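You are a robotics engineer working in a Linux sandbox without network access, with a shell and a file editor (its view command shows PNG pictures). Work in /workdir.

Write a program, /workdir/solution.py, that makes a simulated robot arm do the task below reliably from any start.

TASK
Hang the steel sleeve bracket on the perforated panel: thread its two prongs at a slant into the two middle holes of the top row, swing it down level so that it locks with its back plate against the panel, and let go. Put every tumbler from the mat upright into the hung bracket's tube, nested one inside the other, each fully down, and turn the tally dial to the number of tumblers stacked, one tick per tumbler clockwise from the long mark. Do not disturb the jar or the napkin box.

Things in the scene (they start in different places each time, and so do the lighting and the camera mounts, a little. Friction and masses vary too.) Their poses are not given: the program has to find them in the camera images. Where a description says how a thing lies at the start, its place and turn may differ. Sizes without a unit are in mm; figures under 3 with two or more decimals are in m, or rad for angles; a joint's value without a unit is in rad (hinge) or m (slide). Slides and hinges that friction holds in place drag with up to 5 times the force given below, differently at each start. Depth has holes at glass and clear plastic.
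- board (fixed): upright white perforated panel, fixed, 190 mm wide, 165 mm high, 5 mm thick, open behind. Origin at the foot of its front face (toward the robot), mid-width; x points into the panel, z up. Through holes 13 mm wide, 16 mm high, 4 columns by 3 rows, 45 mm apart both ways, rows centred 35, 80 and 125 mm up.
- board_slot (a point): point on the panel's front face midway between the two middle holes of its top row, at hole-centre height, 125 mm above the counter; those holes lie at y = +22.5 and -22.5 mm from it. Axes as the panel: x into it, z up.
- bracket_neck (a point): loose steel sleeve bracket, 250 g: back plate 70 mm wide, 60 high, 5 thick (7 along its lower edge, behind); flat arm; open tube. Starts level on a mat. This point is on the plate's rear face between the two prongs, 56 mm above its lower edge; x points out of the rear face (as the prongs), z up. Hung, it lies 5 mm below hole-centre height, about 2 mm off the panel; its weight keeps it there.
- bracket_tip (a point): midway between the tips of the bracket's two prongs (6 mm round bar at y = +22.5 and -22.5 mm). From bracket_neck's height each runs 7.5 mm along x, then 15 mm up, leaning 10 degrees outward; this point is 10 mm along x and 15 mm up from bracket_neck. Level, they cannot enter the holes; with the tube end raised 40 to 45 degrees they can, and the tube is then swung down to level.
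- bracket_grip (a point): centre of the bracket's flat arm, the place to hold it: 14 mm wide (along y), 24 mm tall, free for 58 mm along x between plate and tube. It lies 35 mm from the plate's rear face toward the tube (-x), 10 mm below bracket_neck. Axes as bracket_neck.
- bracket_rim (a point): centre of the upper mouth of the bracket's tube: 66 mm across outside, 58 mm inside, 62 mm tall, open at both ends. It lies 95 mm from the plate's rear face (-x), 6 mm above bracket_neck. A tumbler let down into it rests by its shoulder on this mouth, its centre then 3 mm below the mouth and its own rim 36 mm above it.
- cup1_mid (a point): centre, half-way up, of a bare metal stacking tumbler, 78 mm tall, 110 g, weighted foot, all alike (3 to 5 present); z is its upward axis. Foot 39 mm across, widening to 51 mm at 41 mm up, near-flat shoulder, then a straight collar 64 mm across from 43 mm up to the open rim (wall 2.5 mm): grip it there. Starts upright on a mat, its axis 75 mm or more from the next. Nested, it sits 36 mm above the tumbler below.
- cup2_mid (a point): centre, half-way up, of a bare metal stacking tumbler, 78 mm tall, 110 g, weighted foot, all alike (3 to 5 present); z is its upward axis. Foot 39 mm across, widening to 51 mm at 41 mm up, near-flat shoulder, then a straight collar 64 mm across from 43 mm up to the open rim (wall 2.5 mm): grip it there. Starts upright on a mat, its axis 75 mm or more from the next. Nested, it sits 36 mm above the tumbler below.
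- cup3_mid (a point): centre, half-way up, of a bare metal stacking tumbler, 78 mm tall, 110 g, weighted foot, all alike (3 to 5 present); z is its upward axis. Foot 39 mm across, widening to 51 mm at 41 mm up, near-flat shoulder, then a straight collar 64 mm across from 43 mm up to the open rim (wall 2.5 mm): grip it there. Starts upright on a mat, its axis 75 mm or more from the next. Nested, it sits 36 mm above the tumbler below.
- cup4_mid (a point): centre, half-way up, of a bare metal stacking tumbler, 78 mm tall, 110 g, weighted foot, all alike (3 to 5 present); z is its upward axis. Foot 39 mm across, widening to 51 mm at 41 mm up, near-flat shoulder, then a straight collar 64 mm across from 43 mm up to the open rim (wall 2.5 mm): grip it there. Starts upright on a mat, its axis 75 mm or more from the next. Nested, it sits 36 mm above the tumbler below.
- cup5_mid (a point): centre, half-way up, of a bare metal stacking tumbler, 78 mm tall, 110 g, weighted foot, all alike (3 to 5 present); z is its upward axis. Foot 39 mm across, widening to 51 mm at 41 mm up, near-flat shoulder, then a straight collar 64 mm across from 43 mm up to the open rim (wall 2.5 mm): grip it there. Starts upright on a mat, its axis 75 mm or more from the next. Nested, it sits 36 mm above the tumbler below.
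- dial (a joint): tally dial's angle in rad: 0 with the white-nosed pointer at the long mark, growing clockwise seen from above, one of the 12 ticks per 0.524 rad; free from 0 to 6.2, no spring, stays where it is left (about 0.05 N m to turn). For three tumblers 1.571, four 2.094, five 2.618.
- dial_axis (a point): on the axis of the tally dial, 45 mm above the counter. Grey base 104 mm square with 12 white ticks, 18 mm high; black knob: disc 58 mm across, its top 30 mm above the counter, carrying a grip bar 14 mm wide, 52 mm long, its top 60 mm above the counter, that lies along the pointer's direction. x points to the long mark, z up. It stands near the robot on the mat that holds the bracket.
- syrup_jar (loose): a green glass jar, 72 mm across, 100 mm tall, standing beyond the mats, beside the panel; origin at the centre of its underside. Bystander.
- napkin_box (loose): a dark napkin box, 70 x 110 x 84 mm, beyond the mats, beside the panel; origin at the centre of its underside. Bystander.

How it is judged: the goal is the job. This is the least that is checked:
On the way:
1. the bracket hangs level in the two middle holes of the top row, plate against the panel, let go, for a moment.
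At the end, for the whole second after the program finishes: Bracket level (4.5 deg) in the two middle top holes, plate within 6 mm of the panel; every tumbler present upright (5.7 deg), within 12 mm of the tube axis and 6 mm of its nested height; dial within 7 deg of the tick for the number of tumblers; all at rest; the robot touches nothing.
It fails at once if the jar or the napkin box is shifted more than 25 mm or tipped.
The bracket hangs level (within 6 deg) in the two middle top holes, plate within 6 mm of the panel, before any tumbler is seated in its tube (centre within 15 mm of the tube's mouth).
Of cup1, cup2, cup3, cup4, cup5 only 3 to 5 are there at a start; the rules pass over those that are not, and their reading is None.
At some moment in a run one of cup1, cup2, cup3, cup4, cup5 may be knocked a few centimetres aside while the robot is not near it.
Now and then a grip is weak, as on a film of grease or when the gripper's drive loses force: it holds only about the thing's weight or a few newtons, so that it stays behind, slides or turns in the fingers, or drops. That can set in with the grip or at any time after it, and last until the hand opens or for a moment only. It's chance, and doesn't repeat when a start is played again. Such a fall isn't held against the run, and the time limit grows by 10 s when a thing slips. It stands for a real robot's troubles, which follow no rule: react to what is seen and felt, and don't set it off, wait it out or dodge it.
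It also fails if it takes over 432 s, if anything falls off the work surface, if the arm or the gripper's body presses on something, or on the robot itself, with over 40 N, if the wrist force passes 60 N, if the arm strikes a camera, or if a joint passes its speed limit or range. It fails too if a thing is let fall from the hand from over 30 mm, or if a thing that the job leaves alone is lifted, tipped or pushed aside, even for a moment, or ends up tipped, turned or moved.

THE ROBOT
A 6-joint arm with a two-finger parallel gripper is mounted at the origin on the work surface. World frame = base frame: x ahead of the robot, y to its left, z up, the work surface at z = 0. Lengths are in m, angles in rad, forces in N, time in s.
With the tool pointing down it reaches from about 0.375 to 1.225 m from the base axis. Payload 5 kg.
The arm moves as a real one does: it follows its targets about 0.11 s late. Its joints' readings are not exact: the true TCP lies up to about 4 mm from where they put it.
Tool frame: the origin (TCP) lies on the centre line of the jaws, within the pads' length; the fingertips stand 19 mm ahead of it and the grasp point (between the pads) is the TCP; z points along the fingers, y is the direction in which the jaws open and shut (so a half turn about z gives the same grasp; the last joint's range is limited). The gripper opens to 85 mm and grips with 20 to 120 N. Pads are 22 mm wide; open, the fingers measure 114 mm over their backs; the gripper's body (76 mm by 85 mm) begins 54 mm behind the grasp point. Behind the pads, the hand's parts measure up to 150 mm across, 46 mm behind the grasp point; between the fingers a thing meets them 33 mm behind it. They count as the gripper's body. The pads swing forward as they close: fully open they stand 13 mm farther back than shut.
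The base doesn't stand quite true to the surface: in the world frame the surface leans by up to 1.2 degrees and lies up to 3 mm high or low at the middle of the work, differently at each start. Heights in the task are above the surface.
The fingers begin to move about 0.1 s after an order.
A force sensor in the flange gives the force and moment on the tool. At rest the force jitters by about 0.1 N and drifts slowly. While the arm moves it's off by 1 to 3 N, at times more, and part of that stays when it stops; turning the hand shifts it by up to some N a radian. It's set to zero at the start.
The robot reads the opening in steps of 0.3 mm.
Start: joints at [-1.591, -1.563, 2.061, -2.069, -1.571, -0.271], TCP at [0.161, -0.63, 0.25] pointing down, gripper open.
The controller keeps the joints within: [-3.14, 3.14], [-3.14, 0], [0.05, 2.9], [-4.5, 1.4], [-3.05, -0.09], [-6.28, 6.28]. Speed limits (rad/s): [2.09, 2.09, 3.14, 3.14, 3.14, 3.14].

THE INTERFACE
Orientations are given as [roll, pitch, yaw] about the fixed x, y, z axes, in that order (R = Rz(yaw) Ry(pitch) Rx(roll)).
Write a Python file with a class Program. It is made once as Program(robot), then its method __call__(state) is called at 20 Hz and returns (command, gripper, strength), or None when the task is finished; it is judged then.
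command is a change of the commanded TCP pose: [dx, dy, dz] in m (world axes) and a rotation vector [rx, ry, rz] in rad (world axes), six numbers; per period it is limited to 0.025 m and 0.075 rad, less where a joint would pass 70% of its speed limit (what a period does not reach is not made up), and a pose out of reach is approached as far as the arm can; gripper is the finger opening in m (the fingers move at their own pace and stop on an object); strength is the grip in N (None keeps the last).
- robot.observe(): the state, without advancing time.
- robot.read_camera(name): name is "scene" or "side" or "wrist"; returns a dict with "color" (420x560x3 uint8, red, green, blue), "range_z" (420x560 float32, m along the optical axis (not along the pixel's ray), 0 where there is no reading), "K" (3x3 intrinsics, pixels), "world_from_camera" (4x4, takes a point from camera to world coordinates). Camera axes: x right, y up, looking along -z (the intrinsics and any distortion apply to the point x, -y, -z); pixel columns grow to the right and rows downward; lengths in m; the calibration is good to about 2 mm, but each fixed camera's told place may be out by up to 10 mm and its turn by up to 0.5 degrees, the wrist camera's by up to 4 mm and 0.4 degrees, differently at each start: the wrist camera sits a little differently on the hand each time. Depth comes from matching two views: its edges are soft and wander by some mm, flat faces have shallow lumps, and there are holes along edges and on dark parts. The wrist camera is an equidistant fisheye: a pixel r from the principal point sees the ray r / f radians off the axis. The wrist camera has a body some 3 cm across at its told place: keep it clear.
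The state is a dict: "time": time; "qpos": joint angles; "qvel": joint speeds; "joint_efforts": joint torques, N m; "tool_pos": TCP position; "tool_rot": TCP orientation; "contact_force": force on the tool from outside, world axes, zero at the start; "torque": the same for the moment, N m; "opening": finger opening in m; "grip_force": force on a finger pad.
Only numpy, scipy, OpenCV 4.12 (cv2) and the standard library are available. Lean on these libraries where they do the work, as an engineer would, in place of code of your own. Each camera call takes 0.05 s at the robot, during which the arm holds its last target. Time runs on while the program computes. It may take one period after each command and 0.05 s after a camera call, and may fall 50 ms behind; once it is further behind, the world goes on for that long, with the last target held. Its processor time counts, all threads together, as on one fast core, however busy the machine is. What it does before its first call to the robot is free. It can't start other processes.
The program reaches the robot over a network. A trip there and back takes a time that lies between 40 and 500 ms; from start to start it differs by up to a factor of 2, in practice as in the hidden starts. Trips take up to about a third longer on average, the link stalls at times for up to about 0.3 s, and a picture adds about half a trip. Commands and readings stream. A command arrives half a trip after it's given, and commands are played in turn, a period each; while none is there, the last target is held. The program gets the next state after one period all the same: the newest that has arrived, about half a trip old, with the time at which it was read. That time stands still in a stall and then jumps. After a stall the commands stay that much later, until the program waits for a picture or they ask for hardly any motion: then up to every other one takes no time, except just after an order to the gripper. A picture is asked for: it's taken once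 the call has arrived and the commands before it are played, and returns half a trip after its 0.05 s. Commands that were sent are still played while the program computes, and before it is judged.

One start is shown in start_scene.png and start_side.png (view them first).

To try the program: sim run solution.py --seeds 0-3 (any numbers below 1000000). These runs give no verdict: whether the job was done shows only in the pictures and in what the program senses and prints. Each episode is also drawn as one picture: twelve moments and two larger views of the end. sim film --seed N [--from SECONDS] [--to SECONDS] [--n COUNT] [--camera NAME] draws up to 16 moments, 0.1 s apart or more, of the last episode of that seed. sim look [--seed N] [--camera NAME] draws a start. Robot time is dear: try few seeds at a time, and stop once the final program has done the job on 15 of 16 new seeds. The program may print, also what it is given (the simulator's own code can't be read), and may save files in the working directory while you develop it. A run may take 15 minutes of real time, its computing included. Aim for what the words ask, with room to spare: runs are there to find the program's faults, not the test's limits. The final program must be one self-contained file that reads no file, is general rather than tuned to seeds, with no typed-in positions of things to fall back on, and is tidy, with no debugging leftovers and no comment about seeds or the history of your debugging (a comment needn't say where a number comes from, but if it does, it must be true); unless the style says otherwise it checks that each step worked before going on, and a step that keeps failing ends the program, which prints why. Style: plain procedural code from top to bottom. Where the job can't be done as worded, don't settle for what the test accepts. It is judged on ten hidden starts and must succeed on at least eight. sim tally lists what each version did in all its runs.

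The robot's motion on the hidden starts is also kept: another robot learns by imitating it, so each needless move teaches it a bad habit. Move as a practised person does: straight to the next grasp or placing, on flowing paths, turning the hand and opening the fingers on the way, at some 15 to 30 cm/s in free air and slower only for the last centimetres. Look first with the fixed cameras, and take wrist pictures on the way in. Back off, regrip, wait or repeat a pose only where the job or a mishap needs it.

View /workdir/start_scene.png

View /workdir/start_side.png

```bash
cd /workdir; ls -la; sim --help; sim run --help; sim film --help; sim look --help; nproc; python3 -c "import numpy,scipy,cv2;print(numpy.__version__,scipy.__version__,cv2.__version__)"; python3 -c "import matplotlib"
```

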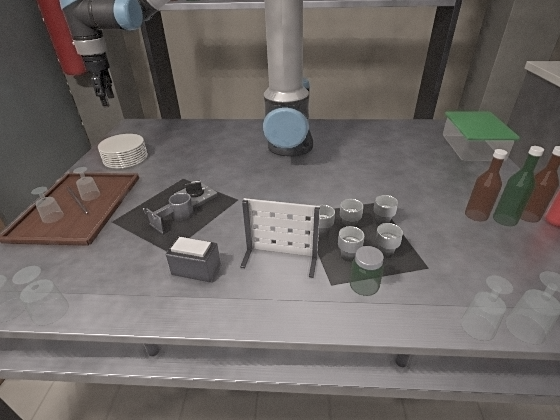

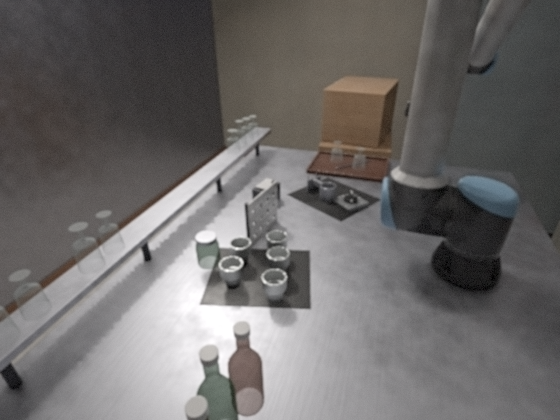

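```text
total 620
drwxr-xr-x  3 agent agent   4096 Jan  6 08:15 .
drwxr-xr-x 23 root  root    4096 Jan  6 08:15 ..
drwxr-xr-x  2 agent agent   4096 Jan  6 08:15 pics
-rw-r--r--  1 agent agent 314844 Jan  1  1970 start_scene.png
-rw-r--r--  1 agent agent 305870 Jan  1  1970 start_side.png
usage: sim [-h] {run,look,film,tally} ...

positional arguments:
  {run,look,film,tally}

options:
  -h, --help            show this help message and exit
usage: sim run [-h] [--seeds SEEDS] [--film] program

positional arguments:
  program

options:
  -h, --help     show this help message and exit
  --seeds SEEDS
  --film
usage: sim film [-h] [--seed SEED] [--from START] [--to STOP] [--n N]
                [--camera CAMERA]

options:
  -h, --help       show this help message and exit
  --seed SEED
  --from START
  --to STOP
  --n N
  --camera CAMERA
usage: sim look [-h] [--seed SEED] [--camera CAMERA]

options:
  -h, --help       show this help message and exit
  --seed SEED
  --camera CAMERA
4
2.3.5 1.16.1 4.12.0
Traceback (most recent call last):
  File "<string>", line 1, in <module>
    import matplotlib
ModuleNotFoundError: No module named 'matplotlib'
```

```bash
cd /workdir; mkdir -p d; cat > cap.py <<'E'
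import numpy as np, pickle, time, os
class Program:
    def __init__(s, robot):
        s.r=robot; s.n=0
    def __call__(s, st):
        out={'st':st}
        for c in ('scene','side','wrist'):
            out[c]=s.r.read_camera(c); print(c, s.r.observe()['time'])
        out['scene2']=s.r.read_camera('scene')
        k=len([f for f in os.listdir('d') if f.startswith('cap')])
        fn='d/cap_%d_%d.pkl'%(k,os.getpid())
        pickle.dump(out,open(fn,'wb'))
        print(fn, st)
        for c in ('scene','side','wrist'):
            print({k:v for k,v in out[c].items() if k not in('color','range_z')})
        return None
E
time sim run cap.py --seeds 0-3; ls -la d pics; sim tally
```

```text
seed 0: ran (3.98 s)
  peaks (forces smoothed over 0.04 s; joint_speed as a share of its limit): {'wrist_N': 0.03, 'joint_speed': 0.0}
  printed:
    scene 0.475
    side 1.1917
    wrist 1.7833
    d/cap_0_872.pkl {'time': 0.0, 'qpos': array([-1.59100535, -1.56330284,  2.06121048, -2.06879789, -1.57080052,
           -0.27101447]), 'qvel': array([-0.00025458, -0.00030446, -0.00103967, -0.00039727, -0.00112227,
            0.00014204]), 'joint_efforts': array([-3.24131980e-01, -4.13410370e+01, -4.16992682e+01, -4.15539031e+00,
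           -5.95852665e-03,  2.22323190e-03]), 'tool_pos': array([ 0.16130748, -0.62967847,  0.25034116]), 'tool_rot': array([ 3.14156347e+00, -8.93763086e-05, -1.31999088e+00]), 'contact_force': array([0., 0., 0.]), 'torque': array([-3.11766288e-05, -4.38665128e-04,  2.65353098e-04]), 'grip_force': 0.0, 'opening': 0.085408}
    {'K': array([[348.74039323,   0.        , 279.48292028],
           [  0.        , 348.74039323, 206.61426439],
           [  0.        ,   0.        ,   1.        ]]), 'world_from_camera': array([[-0.05422618, -0.63770592,  0.76836884,  1.30379663],
           [ 0.9983248 , -0.05017343,  0.02881356,  0.02451794],
           [ 0.02017713,  0.76864412,  0.63935835,  0.69719457],
           [ 0.        ,  0.        ,  0.        ,  1.        ]])}
    {'K': array([[347.83197498,   0.        , 279.04032999],
           [  0.        , 347.83197498, 212.71882326],
           [  0.        ,   0.        ,   1.        ]]), 'world_from_camera': array([[-0.94098616,  0.18279671, -0.284834  ,  0.27242332],
           [-0.33807777, -0.46848585,  0.81622572,  0.92147231],
           [ 0.01576268,  0.86435315,  0.50263821,  0.66921811],
           [ 0.        ,  0.        ,  0.        ,  1.        ]])}
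    {'K': array([[325.1922621 ,   0.        , 278.34079818],
           [  0.        , 325.1922621 , 205.87679577],
           [  0.        ,   0.        ,   1.        ]]), 'world_from_camera': array([[-0.96868279,  0.23960772,  0.06512903,  0.16072146],
           [-0.24829865, -0.93349142, -0.25873065, -0.69996218],
           [-0.00119647, -0.26679938,  0.96375135,  0.37421746],
           [ 0.        ,  0.        ,  0.        ,  1.        ]])}
seed 1: ran (4.43 s)
  peaks (forces smoothed over 0.04 s; joint_speed as a share of its limit): {'wrist_N': 0.04, 'joint_speed': 0.0}
  printed:
    scene 0.5333
    side 1.3
    wrist 2.0417
    d/cap_3_871.pkl {'time': 0.0, 'qpos': array([-1.59099887, -1.56329671,  2.06120099, -2.06880453, -1.57079881,
           -0.27099664]), 'qvel': array([-9.60153142e-05,  2.66306721e-04,  1.93859869e-05, -5.09349111e-04,
            2.31648255e-03,  4.17567079e-04]), 'joint_efforts': array([ 7.71488312e-01, -4.22853759e+01, -4.14107709e+01, -4.12867614e+00,
            3.26530200e-02,  5.06633027e-03]), 'tool_pos': array([ 0.16131188, -0.62968481,  0.25034402]), 'tool_rot': array([ 3.14156244e+00, -9.94649736e-05, -1.32000222e+00]), 'contact_force': array([0., 0., 0.]), 'torque': array([0.00508438, 0.00338939, 0.00191585]), 'grip_force': 0.0, 'opening': 0.085408}
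    {'K': array([[348.74039323,   0.        , 279.48292028],
           [  0.        , 348.74039323, 206.61426439],
           [  0.        ,   0.        ,   1.        ]]), 'world_from_camera': array([[-0.01465626, -0.60674411,  0.79476209,  1.31876133],
           [ 0.99985439, -0.01584074,  0.0063451 ,  0.01273966],
           [ 0.00873977,  0.79473936,  0.60688793,  0.64006091],
           [ 0.        ,  0.        ,  0.        ,  1.        ]])}
    {'K': array([[347.83197498,   0.        , 279.04032999],
           [  0.        , 347.83197498, 212.71882326],
           [  0.        ,   0.        ,   1.        ]]), 'world_from_camera': array([[-0.94971907,  0.15627096, -0.27131729,  0.28302054],
           [-0.31310081, -0.47746513,  0.82097194,  0.94351438],
           [-0.00125047,  0.86464237,  0.50238631,  0.67498792],
           [ 0.        ,  0.        ,  0.        ,  1.        ]])}
    {'K': array([[325.1922621 ,   0.        , 278.34079818],
           [  0.        , 325.1922621 , 205.87679577],
           [  0.        ,   0.        ,   1.        ]]), 'world_from_camera': array([[-0.96868273,  0.23960801,  0.06512888,  0.16072048],
           [-0.24829889, -0.93349131, -0.25873081, -0.69996232],
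           [-0.00119673, -0.26679949,  0.96375132,  0.37421865],
           [ 0.        ,  0.        ,  0.        ,  1.        ]])}
seed 2: ran (3.81 s)
  peaks (forces smoothed over 0.04 s; joint_speed as a share of its limit): {'wrist_N': 0.03, 'joint_speed': 0.0}
  printed:
    scene 0.4083
    side 1.0167
    wrist 1.6583
    d/cap_1_874.pkl {'time': 0.0, 'qpos': array([-1.59098975, -1.56329646,  2.06120532, -2.06879849, -1.57080593,
           -0.27099117]), 'qvel': array([-0.0005573 , -0.00057739,  0.00073797,  0.00026839, -0.00062935,
           -0.00036377]), 'joint_efforts': array([-5.74743411e-01, -4.11375986e+01, -4.17630625e+01, -4.16109339e+00,
           -1.28214461e-02, -3.93814362e-03]), 'tool_pos': array([ 0.16131577, -0.62967933,  0.25034044]), 'tool_rot': array([ 3.14155843e+00, -8.73290368e-05, -1.31999859e+00]), 'contact_force': array([0., 0., 0.]), 'torque': array([-7.80509750e-05,  7.38649081e-04,  5.57010436e-04]), 'grip_force': 0.0, 'opening': 0.085408}
    {'K': array([[348.74039323,   0.        , 279.48292028],
           [  0.        , 348.74039323, 206.61426439],
           [  0.        ,   0.        ,   1.        ]]), 'world_from_camera': array([[-6.36934006e-02, -6.34825517e-01,  7.70025788e-01,
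             1.31918522e+00],
           [ 9.97969072e-01, -3.97902052e-02,  4.97440565e-02,
             3.22571089e-02],
           [-9.39312254e-04,  7.71630289e-01,  6.36070605e-01,
             6.78748735e-01],
           [ 0.00000000e+00,  0.00000000e+00,  0.00000000e+00,
             1.00000000e+00]])}
    {'K': array([[347.83197498,   0.        , 279.04032999],
           [  0.        , 347.83197498, 212.71882326],
           [  0.        ,   0.        ,   1.        ]]), 'world_from_camera': array([[-0.94057589,  0.16887879, -0.29461323,  0.26680209],
           [-0.33950581, -0.4862168 ,  0.80518881,  0.93947402],
           [-0.00726659,  0.85736409,  0.51465913,  0.70488417],
           [ 0.        ,  0.        ,  0.        ,  1.        ]])}
    {'K': array([[325.1922621 ,   0.        , 278.34079818],
           [  0.        , 325.1922621 , 205.87679577],
           [  0.        ,   0.        ,   1.        ]]), 'world_from_camera': array([[-0.96868278,  0.23960777,  0.06512906,  0.1607208 ],
           [-0.24829871, -0.93349134, -0.2587309 , -0.69996134],
           [-0.00119652, -0.26679963,  0.96375128,  0.37421935],
           [ 0.        ,  0.        ,  0.        ,  1.        ]])}
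seed 3: ran (4.36 s)
  peaks (forces smoothed over 0.04 s; joint_speed as a share of its limit): {'wrist_N': 0.03, 'joint_speed': 0.0}
  printed:
    scene 0.5417
    side 1.2667
    wrist 1.925
    d/cap_2_873.pkl {'time': 0.0, 'qpos': array([-1.59099627, -1.56329769,  2.06119876, -2.06879939, -1.57078957,
           -0.27100038]), 'qvel': array([-3.55054697e-04,  4.17260341e-04,  3.28358210e-05,  3.93086023e-04,
           -2.39099863e-04, -4.84096810e-04]), 'joint_efforts': array([-1.02082476e+00, -4.17185588e+01, -4.15862093e+01, -4.13863256e+00,
           -4.45561600e-02, -7.31312836e-04]), 'tool_pos': array([ 0.16131602, -0.6296842 ,  0.2503454 ]), 'tool_rot': array([ 3.14157186e+00, -1.00078957e-04, -1.31999589e+00]), 'contact_force': array([0., 0., 0.]), 'torque': array([-0.00400265,  0.00062692,  0.00305132]), 'grip_force': 0.0, 'opening': 0.085408}
    {'K': array([[348.74039323,   0.        , 279.48292028],
           [  0.        , 348.74039323, 206.61426439],
           [  0.        ,   0.        ,   1.        ]]), 'world_from_camera': array([[-0.05115399, -0.6500711 ,  0.75814962,  1.30852922],
           [ 0.99868703, -0.03121771,  0.04061612,  0.02318605],
           [-0.00273567,  0.75923187,  0.65081448,  0.68997492],
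           [ 0.        ,  0.        ,  0.        ,  1.        ]])}
    {'K': array([[347.83197498,   0.        , 279.04032999],
           [  0.        , 347.83197498, 212.71882326],
           [  0.        ,   0.        ,   1.        ]]), 'world_from_camera': array([[-0.94471768,  0.14276526, -0.29517212,  0.23861655],
           [-0.32770835, -0.44065758,  0.83572013,  0.95277308],
           [-0.01075803,  0.88624995,  0.46308238,  0.65497363],
           [ 0.        ,  0.        ,  0.        ,  1.        ]])}
    {'K': array([[325.1922621 ,   0.        , 278.34079818],
           [  0.        , 325.1922621 , 205.87679577],
           [  0.        ,   0.        ,   1.        ]]), 'world_from_camera': array([[-0.96868274,  0.23960797,  0.06512892,  0.16072139],
           [-0.24829886, -0.93349137, -0.25873064, -0.69996156],
           [-0.00119664, -0.26679934,  0.96375136,  0.37421835],
           [ 0.        ,  0.        ,  0.        ,  1.        ]])}
4 run
d:
total 25752
drwxr-xr-x 2 agent agent    4096 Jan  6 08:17 .
drwxr-xr-x 4 agent agent    4096 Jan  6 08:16 ..
-rw-r--r-- 1 agent agent 6587931 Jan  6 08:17 cap_0_872.pkl
-rw-r--r-- 1 agent agent 6587931 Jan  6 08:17 cap_1_874.pkl
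-rw-r--r-- 1 agent agent 6587931 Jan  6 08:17 cap_2_873.pkl
-rw-r--r-- 1 agent agent 6587931 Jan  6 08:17 cap_3_871.pkl

pics:
total 8
drwxr-xr-x 2 agent agent 4096 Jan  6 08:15 .
drwxr-xr-x 4 agent agent 4096 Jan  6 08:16 ..
version 1, cap.py: 4 runs, on seeds 0-3; peak wrist force 0 N, highest fall 0 mm, largest shift of a thing to be left alone 0 mm
The program as it stands hasn't run.

real	0m6.903s
user	0m0.022s
sys	0m0.011s
```

```bash
cd /workdir; mv d/cap_0_872.pkl d/s0.pkl; mv d/cap_3_871.pkl d/s1.pkl; mv d/cap_1_874.pkl d/s2.pkl; mv d/cap_2_873.pkl d/s3.pkl
cat > v.py <<'E'
import numpy as np, pickle, cv2
def cloud(c,fish=False):
    K=c['K'];z=c['range_z'];v,u=np.mgrid[:420,:560]
    x=(u-K[0,2])/K[0,0];y=(v-K[1,2])/K[1,1]
    if fish:
        r=np.hypot(x,y)+1e-9;s=np.tan(r)/r;x=x*s;y=y*s
    P=np.stack([x*z,-y*z,-z],-1);T=c['world_from_camera']
    return P@T[:3,:3].T+T[:3,3], z>0
def top(c,fish=False,res=0.002,x0=0.2,x1=1.0,y0=-0.55,y1=0.55,zm=0.18):
    P,m=cloud(c,fish);P=P[m];col=c['color'][m];o=np.argsort(P[:,2]);P=P[o];col=col[o]
    H,W=int((x1-x0)/res),int((y1-y0)/res)
    i=((x1-P[:,0])/res).astype(int);j=((y1-P[:,1])/res).astype(int);k=(i>=0)&(i<H)&(j>=0)&(j<W)&(P[:,2]<0.3)
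    im=np.zeros((H,W,3),np.uint8)
    cm=cv2.applyColorMap(np.clip((P[k,2]+0.02)/zm*255,0,255).astype(np.uint8)[:,None],cv2.COLORMAP_TURBO)[:,0]
    im[i[k],j[k]]=cm
    return im
if __name__=='__main__':
    rows=[];r2=[]
    for s in range(4):
        d=pickle.load(open(f'd/s{s}.pkl','rb'))
        rows.append(np.hstack([cv2.resize(d['scene']['color'][140:320,90:470,::-1],None,fx=2.5,fy=2.5,interpolation=cv2.INTER_CUBIC),cv2.resize(d['side']['color'][150:330,150:420,::-1],None,fx=2.5,fy=2.5,interpolation=cv2.INTER_CUBIC)]))
        r2.append(np.hstack([top(d['scene']),top(d['side'])]))
    cv2.imwrite('a.png',np.vstack(rows));cv2.imwrite('b.png',np.vstack(r2))
    cv2.imwrite('c.png',d['wrist']['color'][...,::-1])
E
python3 v.py
```

View /workdir/a.png

View /workdir/b.png

View /workdir/c.png

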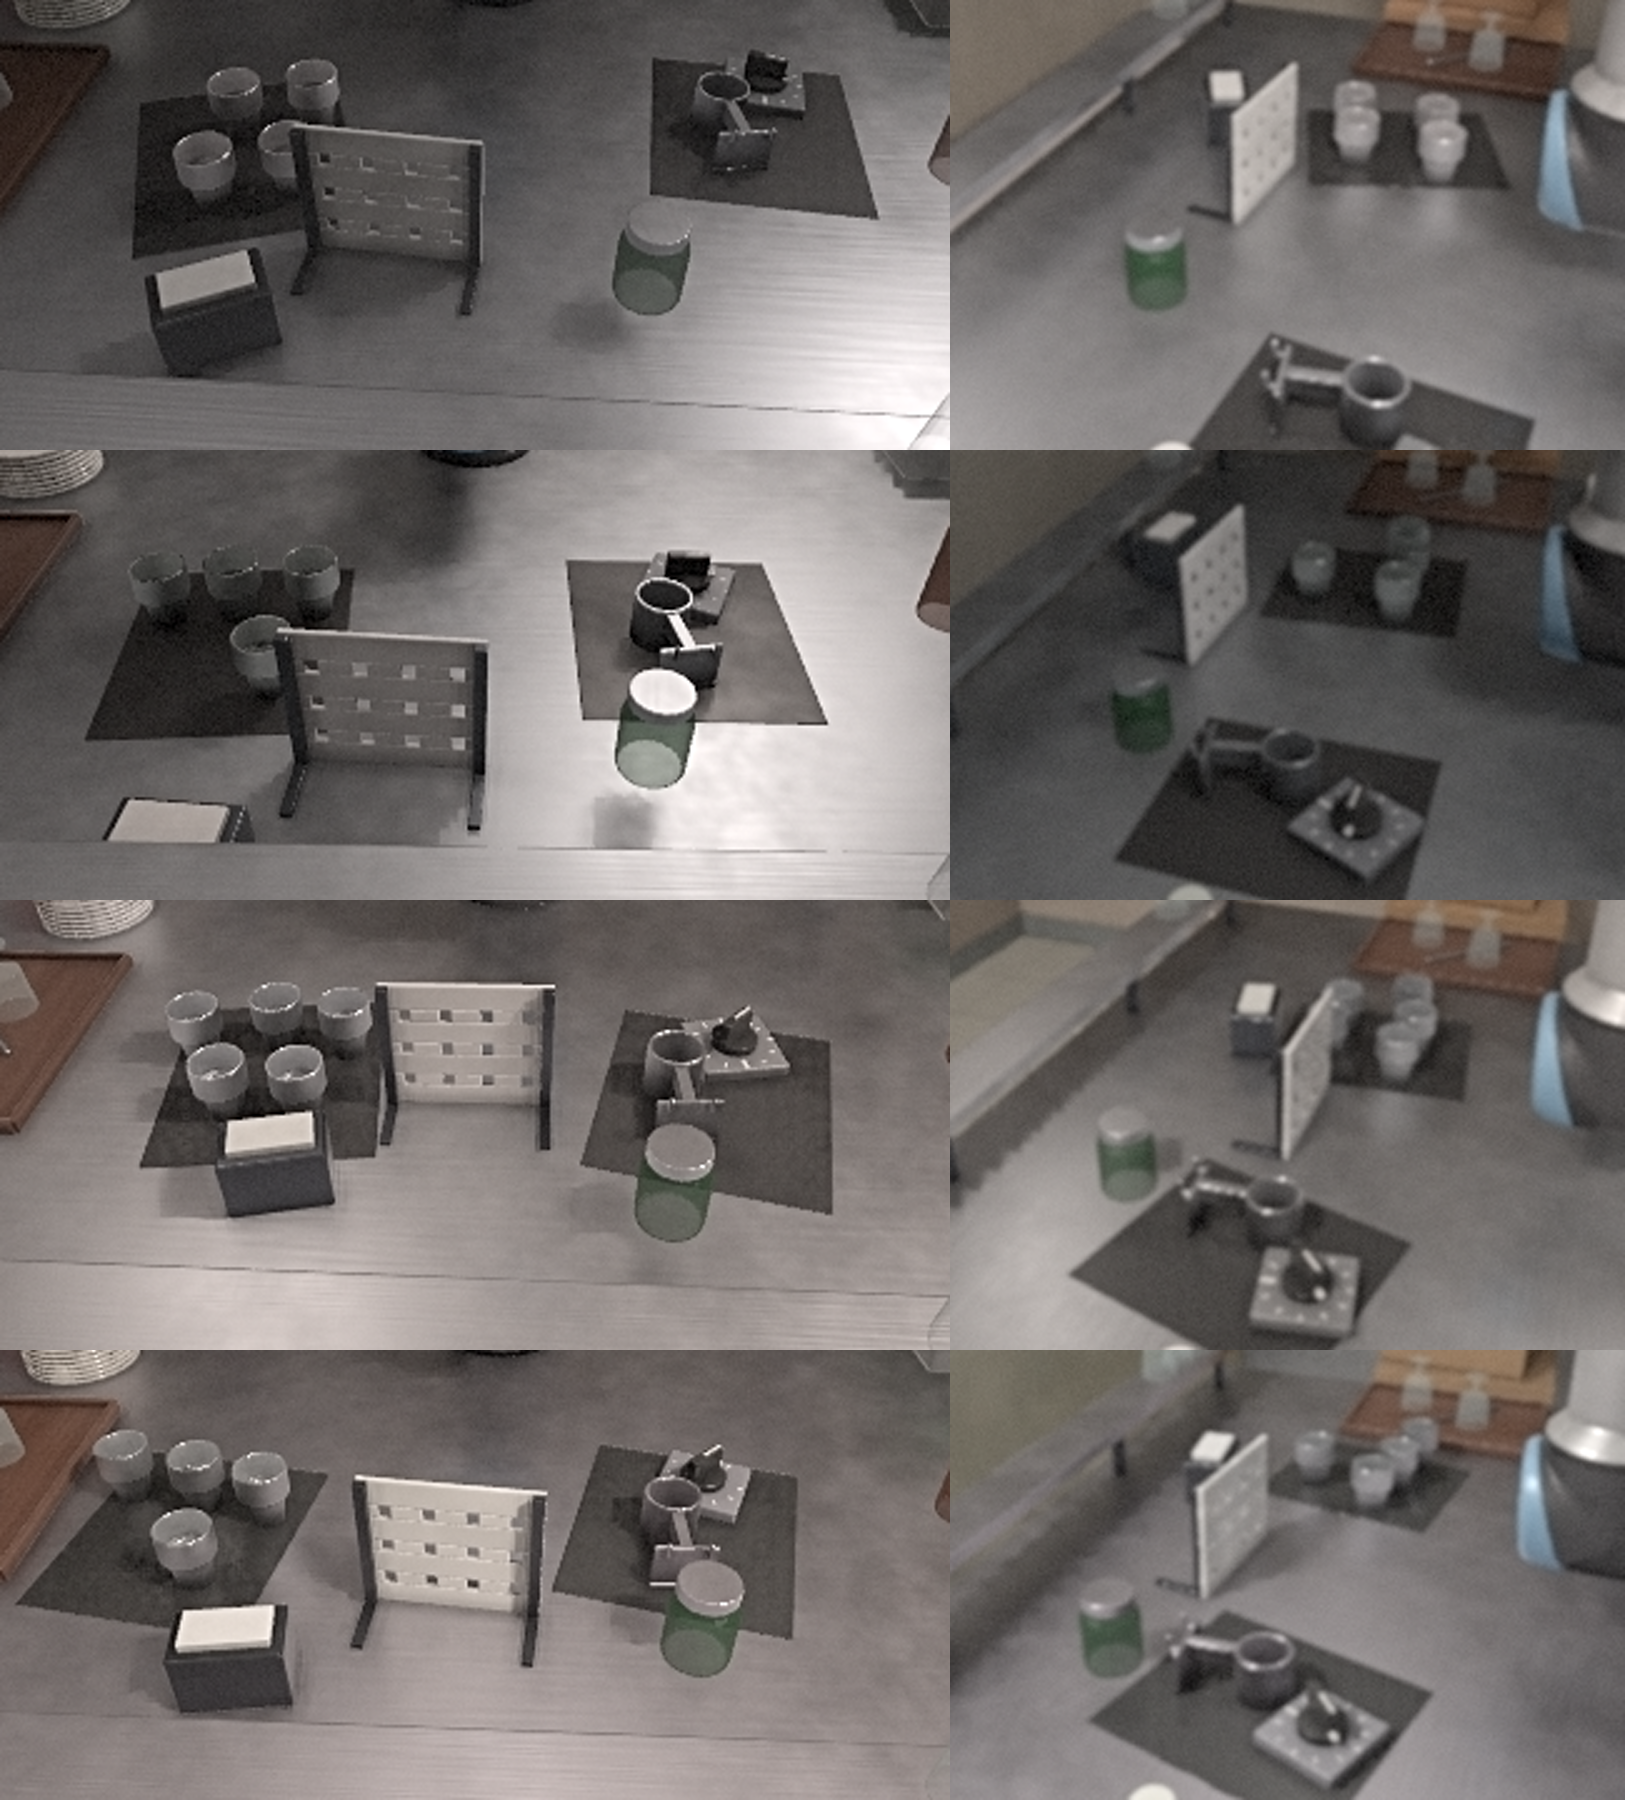

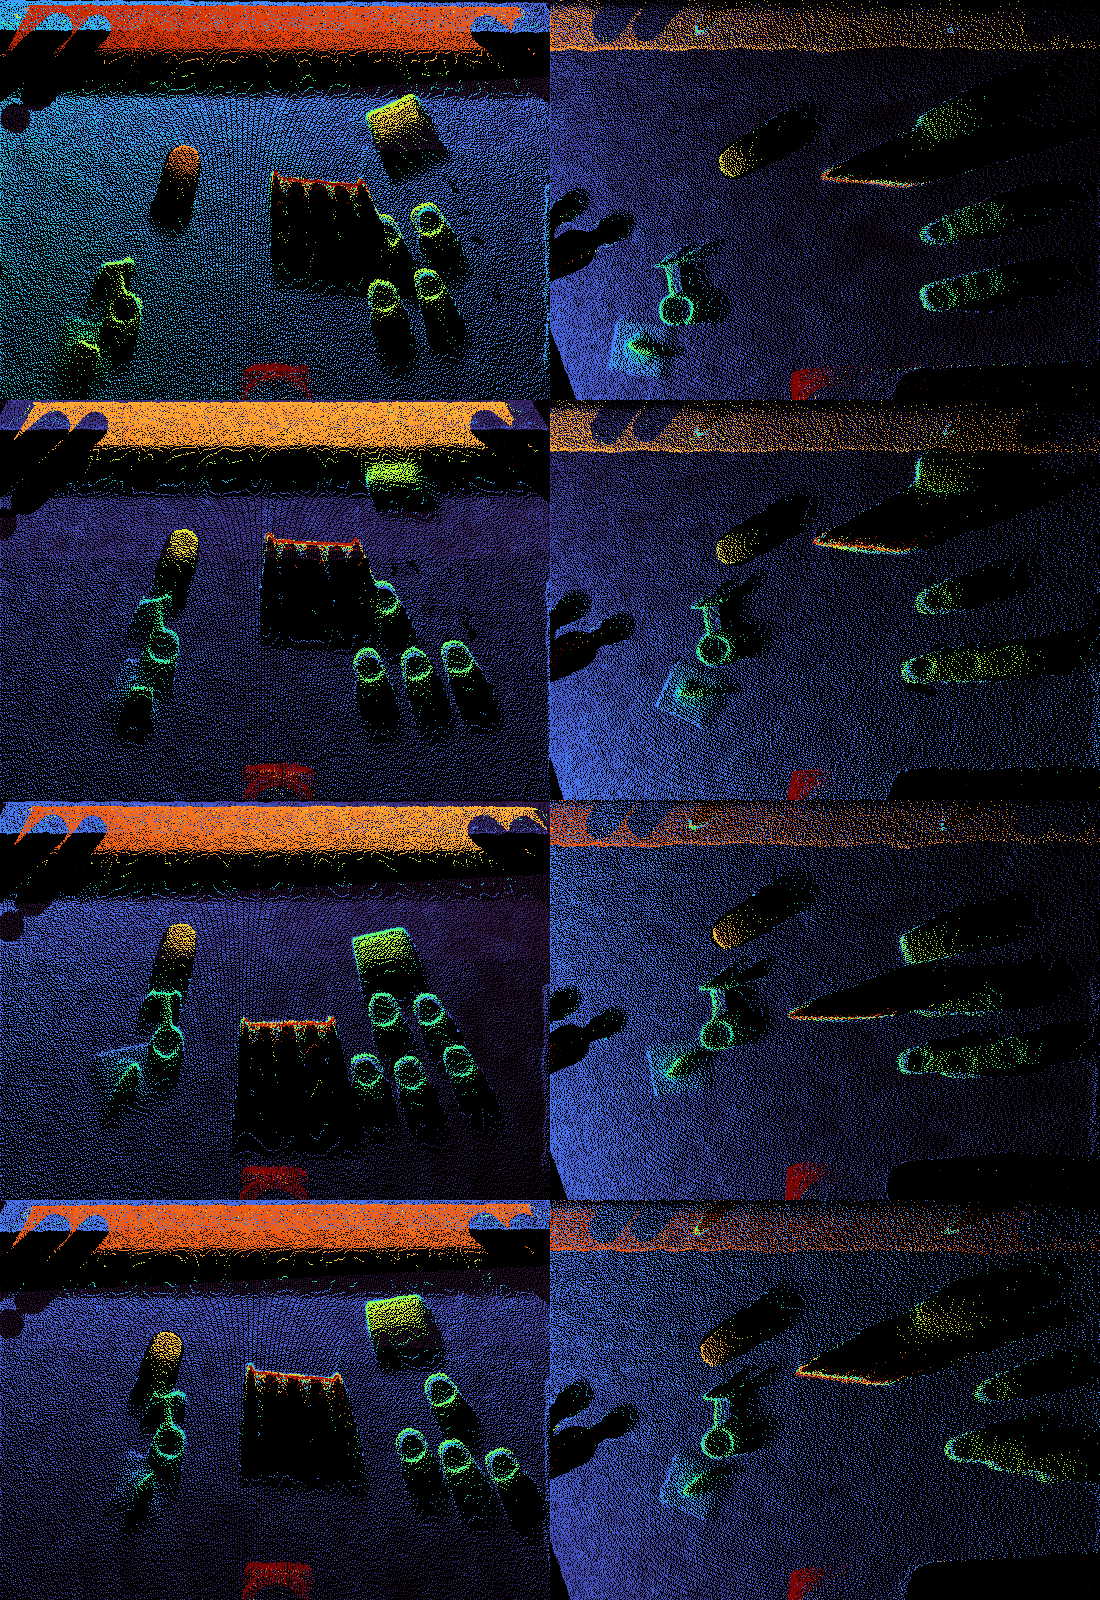

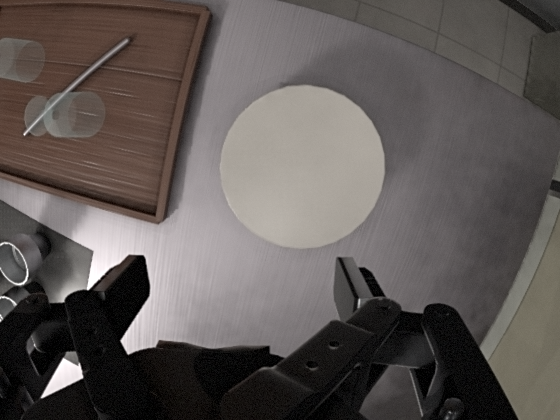

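```bash
cd /workdir; cat > t.py <<'E'
from v import *
ims=[]
for s in range(4):
    d=pickle.load(open(f'd/s{s}.pkl','rb'));row=[]
    for c in ('scene','scene2','side','wrist'):
        P,m=cloud(d[c],c=='wrist')
        k=m&(abs(P[...,2])<0.05)
        if c!='wrist':k&=(P[...,0]>0.2)&(P[...,0]<0.8)&(abs(P[...,1])<0.45)
        Q=P[k];w=np.ones(len(Q),bool)
        for t in (0.02,0.01,0.005,0.004,0.004):
            A=np.c_[Q[:,0]-0.55,Q[:,1],np.ones(len(Q))];p=np.linalg.lstsq(A[w],Q[w,2],rcond=None)[0];r=Q[:,2]-A@p;w=abs(r)<t
        print(s,c,np.degrees(p[:2]).round(2),round(p[2]*1e3,1),round(r[w].std()*1e3,2),w.mean().round(2))
        R=P[...,2]-(p[0]*(P[...,0]-0.55)+p[1]*P[...,1]+p[2])
        im=cv2.applyColorMap(np.clip(128+R*1e4,0,255).astype(np.uint8),cv2.COLORMAP_TURBO);im[~m]=0
        if c!='scene2':row.append(im)
    ims.append(np.hstack(row))
cv2.imwrite('a.png',np.vstack(ims))
E
python3 t.py; sim look --seed 5; ls pics
```

View /workdir/a.png

```text
0 scene [-0.37  0.98] 15.8 1.79 0.87
0 scene2 [-0.46  0.96] 16.0 1.78 0.87
0 side [-0.52  0.85] -10.5 1.88 0.78
0 wrist [1.01 0.81] 17.7 2.01 0.8
1 scene [-0.89  0.21] -6.4 1.77 0.83
1 scene2 [-0.9   0.17] -6.2 1.75 0.83
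1 side [-1.15 -0.18] -1.3 1.83 0.84
1 wrist [-0.16  0.12] 10.6 1.98 0.79
2 scene [0.14 1.3 ] -7.1 1.8 0.79
2 scene2 [0.17 1.29] -7.2 1.81 0.79
2 side [0.57 0.98] -3.7 1.82 0.82
2 wrist [0.78 0.75] 3.2 2.04 0.79
3 scene [1.27 0.1 ] -5.4 1.83 0.8
3 scene2 [1.24 0.15] -5.4 1.82 0.81
3 side [ 1.31 -0.12] 2.6 1.87 0.83
3 wrist [2.08 0.5 ] 9.2 2.1 0.8
picture: /workdir/pics/look_1.png
look_1.png
```

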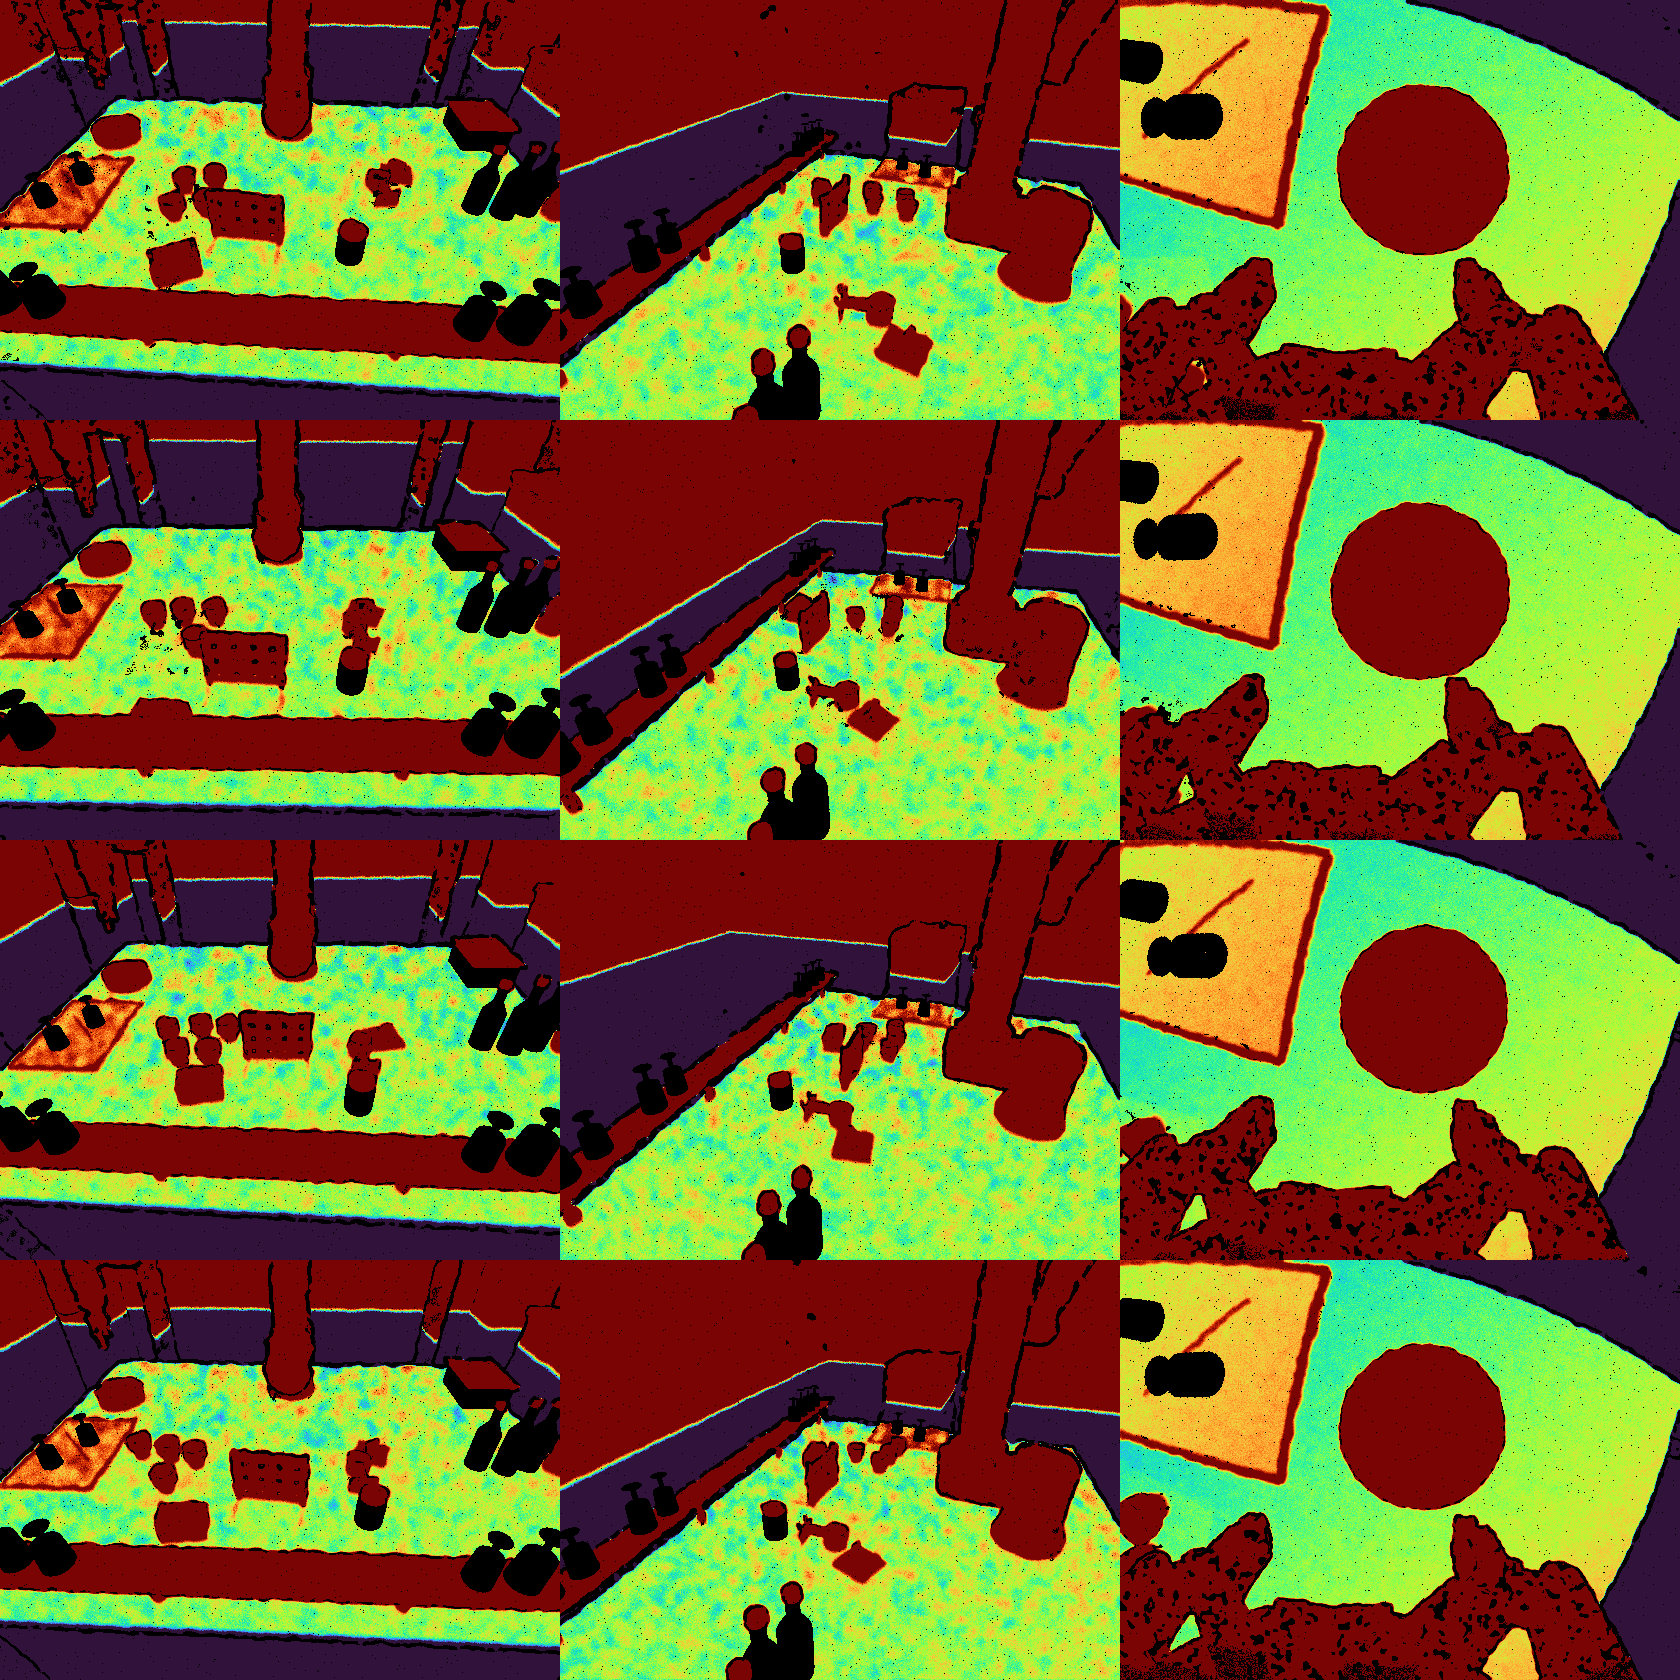

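```bash
cd /workdir; cat > cap.py <<'E'
import numpy as np, pickle, time, os
class Program:
    def __init__(s, robot):
        s.r=robot; s.n=0
    def __call__(s, st):
        out={'st':st}
        for c in ('scene','side','wrist'):
            out[c]=s.r.read_camera(c)
        fn='d/cap_%d.pkl'%(os.getpid())
        pickle.dump(out,open(fn,'wb'))
        print('FILE',fn,s.r.observe()['time'])
        return None
E
sim run cap.py --seeds 4-15 | awk '/^seed/{s=$2; sub(":","",s)} /FILE/{print $3; system("mv "$2" d/s"s".pkl")}' | xargs; ls d
cat > t.py <<'E'
from v import *
ims=[]
for s in range(4,16):
    d=pickle.load(open(f'd/s{s}.pkl','rb'))
    ims.append(cv2.resize(d['scene']['color'][130:330,80:480,::-1],None,fx=1.5,fy=1.5,interpolation=cv2.INTER_CUBIC))
cv2.imwrite('a.png',np.vstack([np.hstack(ims[i:i+3]) for i in range(0,12,3)]))
for s in range(6):
    d=pickle.load(open(f'd/s{s}.pkl','rb'))
    P,m=cloud(d['wrist'],True)
    k=m&(abs(P[...,2])<0.05);k[:240,:220]=False
    Q=P[k];w=np.ones(len(Q),bool)
    for t in (0.02,0.01,0.005,0.004,0.004):
        A=np.c_[Q[:,0]-0.16,Q[:,1]+0.65,np.ones(len(Q))];p=np.linalg.lstsq(A[w],Q[w,2],rcond=None)[0];r=Q[:,2]-A@p;w=abs(r)<t
    print(s,np.degrees(p[:2]).round(2),round(p[2]*1e3,1),round(r[w].std()*1e3,2),w.mean().round(2))
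E
python3 t.py
```

View /workdir/a.png

```text
2.5833 1.925 1.7417 1.525 2.6667 1.9667 1.9583 2.2833 1.7417 1.8083 2.1833 1.7667
s0.pkl
s1.pkl
s10.pkl
s11.pkl
s12.pkl
s13.pkl
s14.pkl
s15.pkl
s2.pkl
s3.pkl
s4.pkl
s5.pkl
s6.pkl
s7.pkl
s8.pkl
s9.pkl
0 [0.55 1.2 ] 0.0 0.87 0.97
1 [-0.62  0.47] 8.7 0.85 0.97
2 [0.3  1.15] -12.3 0.88 0.96
3 [1.56 0.89] -12.4 0.89 0.96
4 [-0.37  0.33] 7.9 0.85 0.97
5 [0.25 1.38] -15.1 0.89 0.96
```

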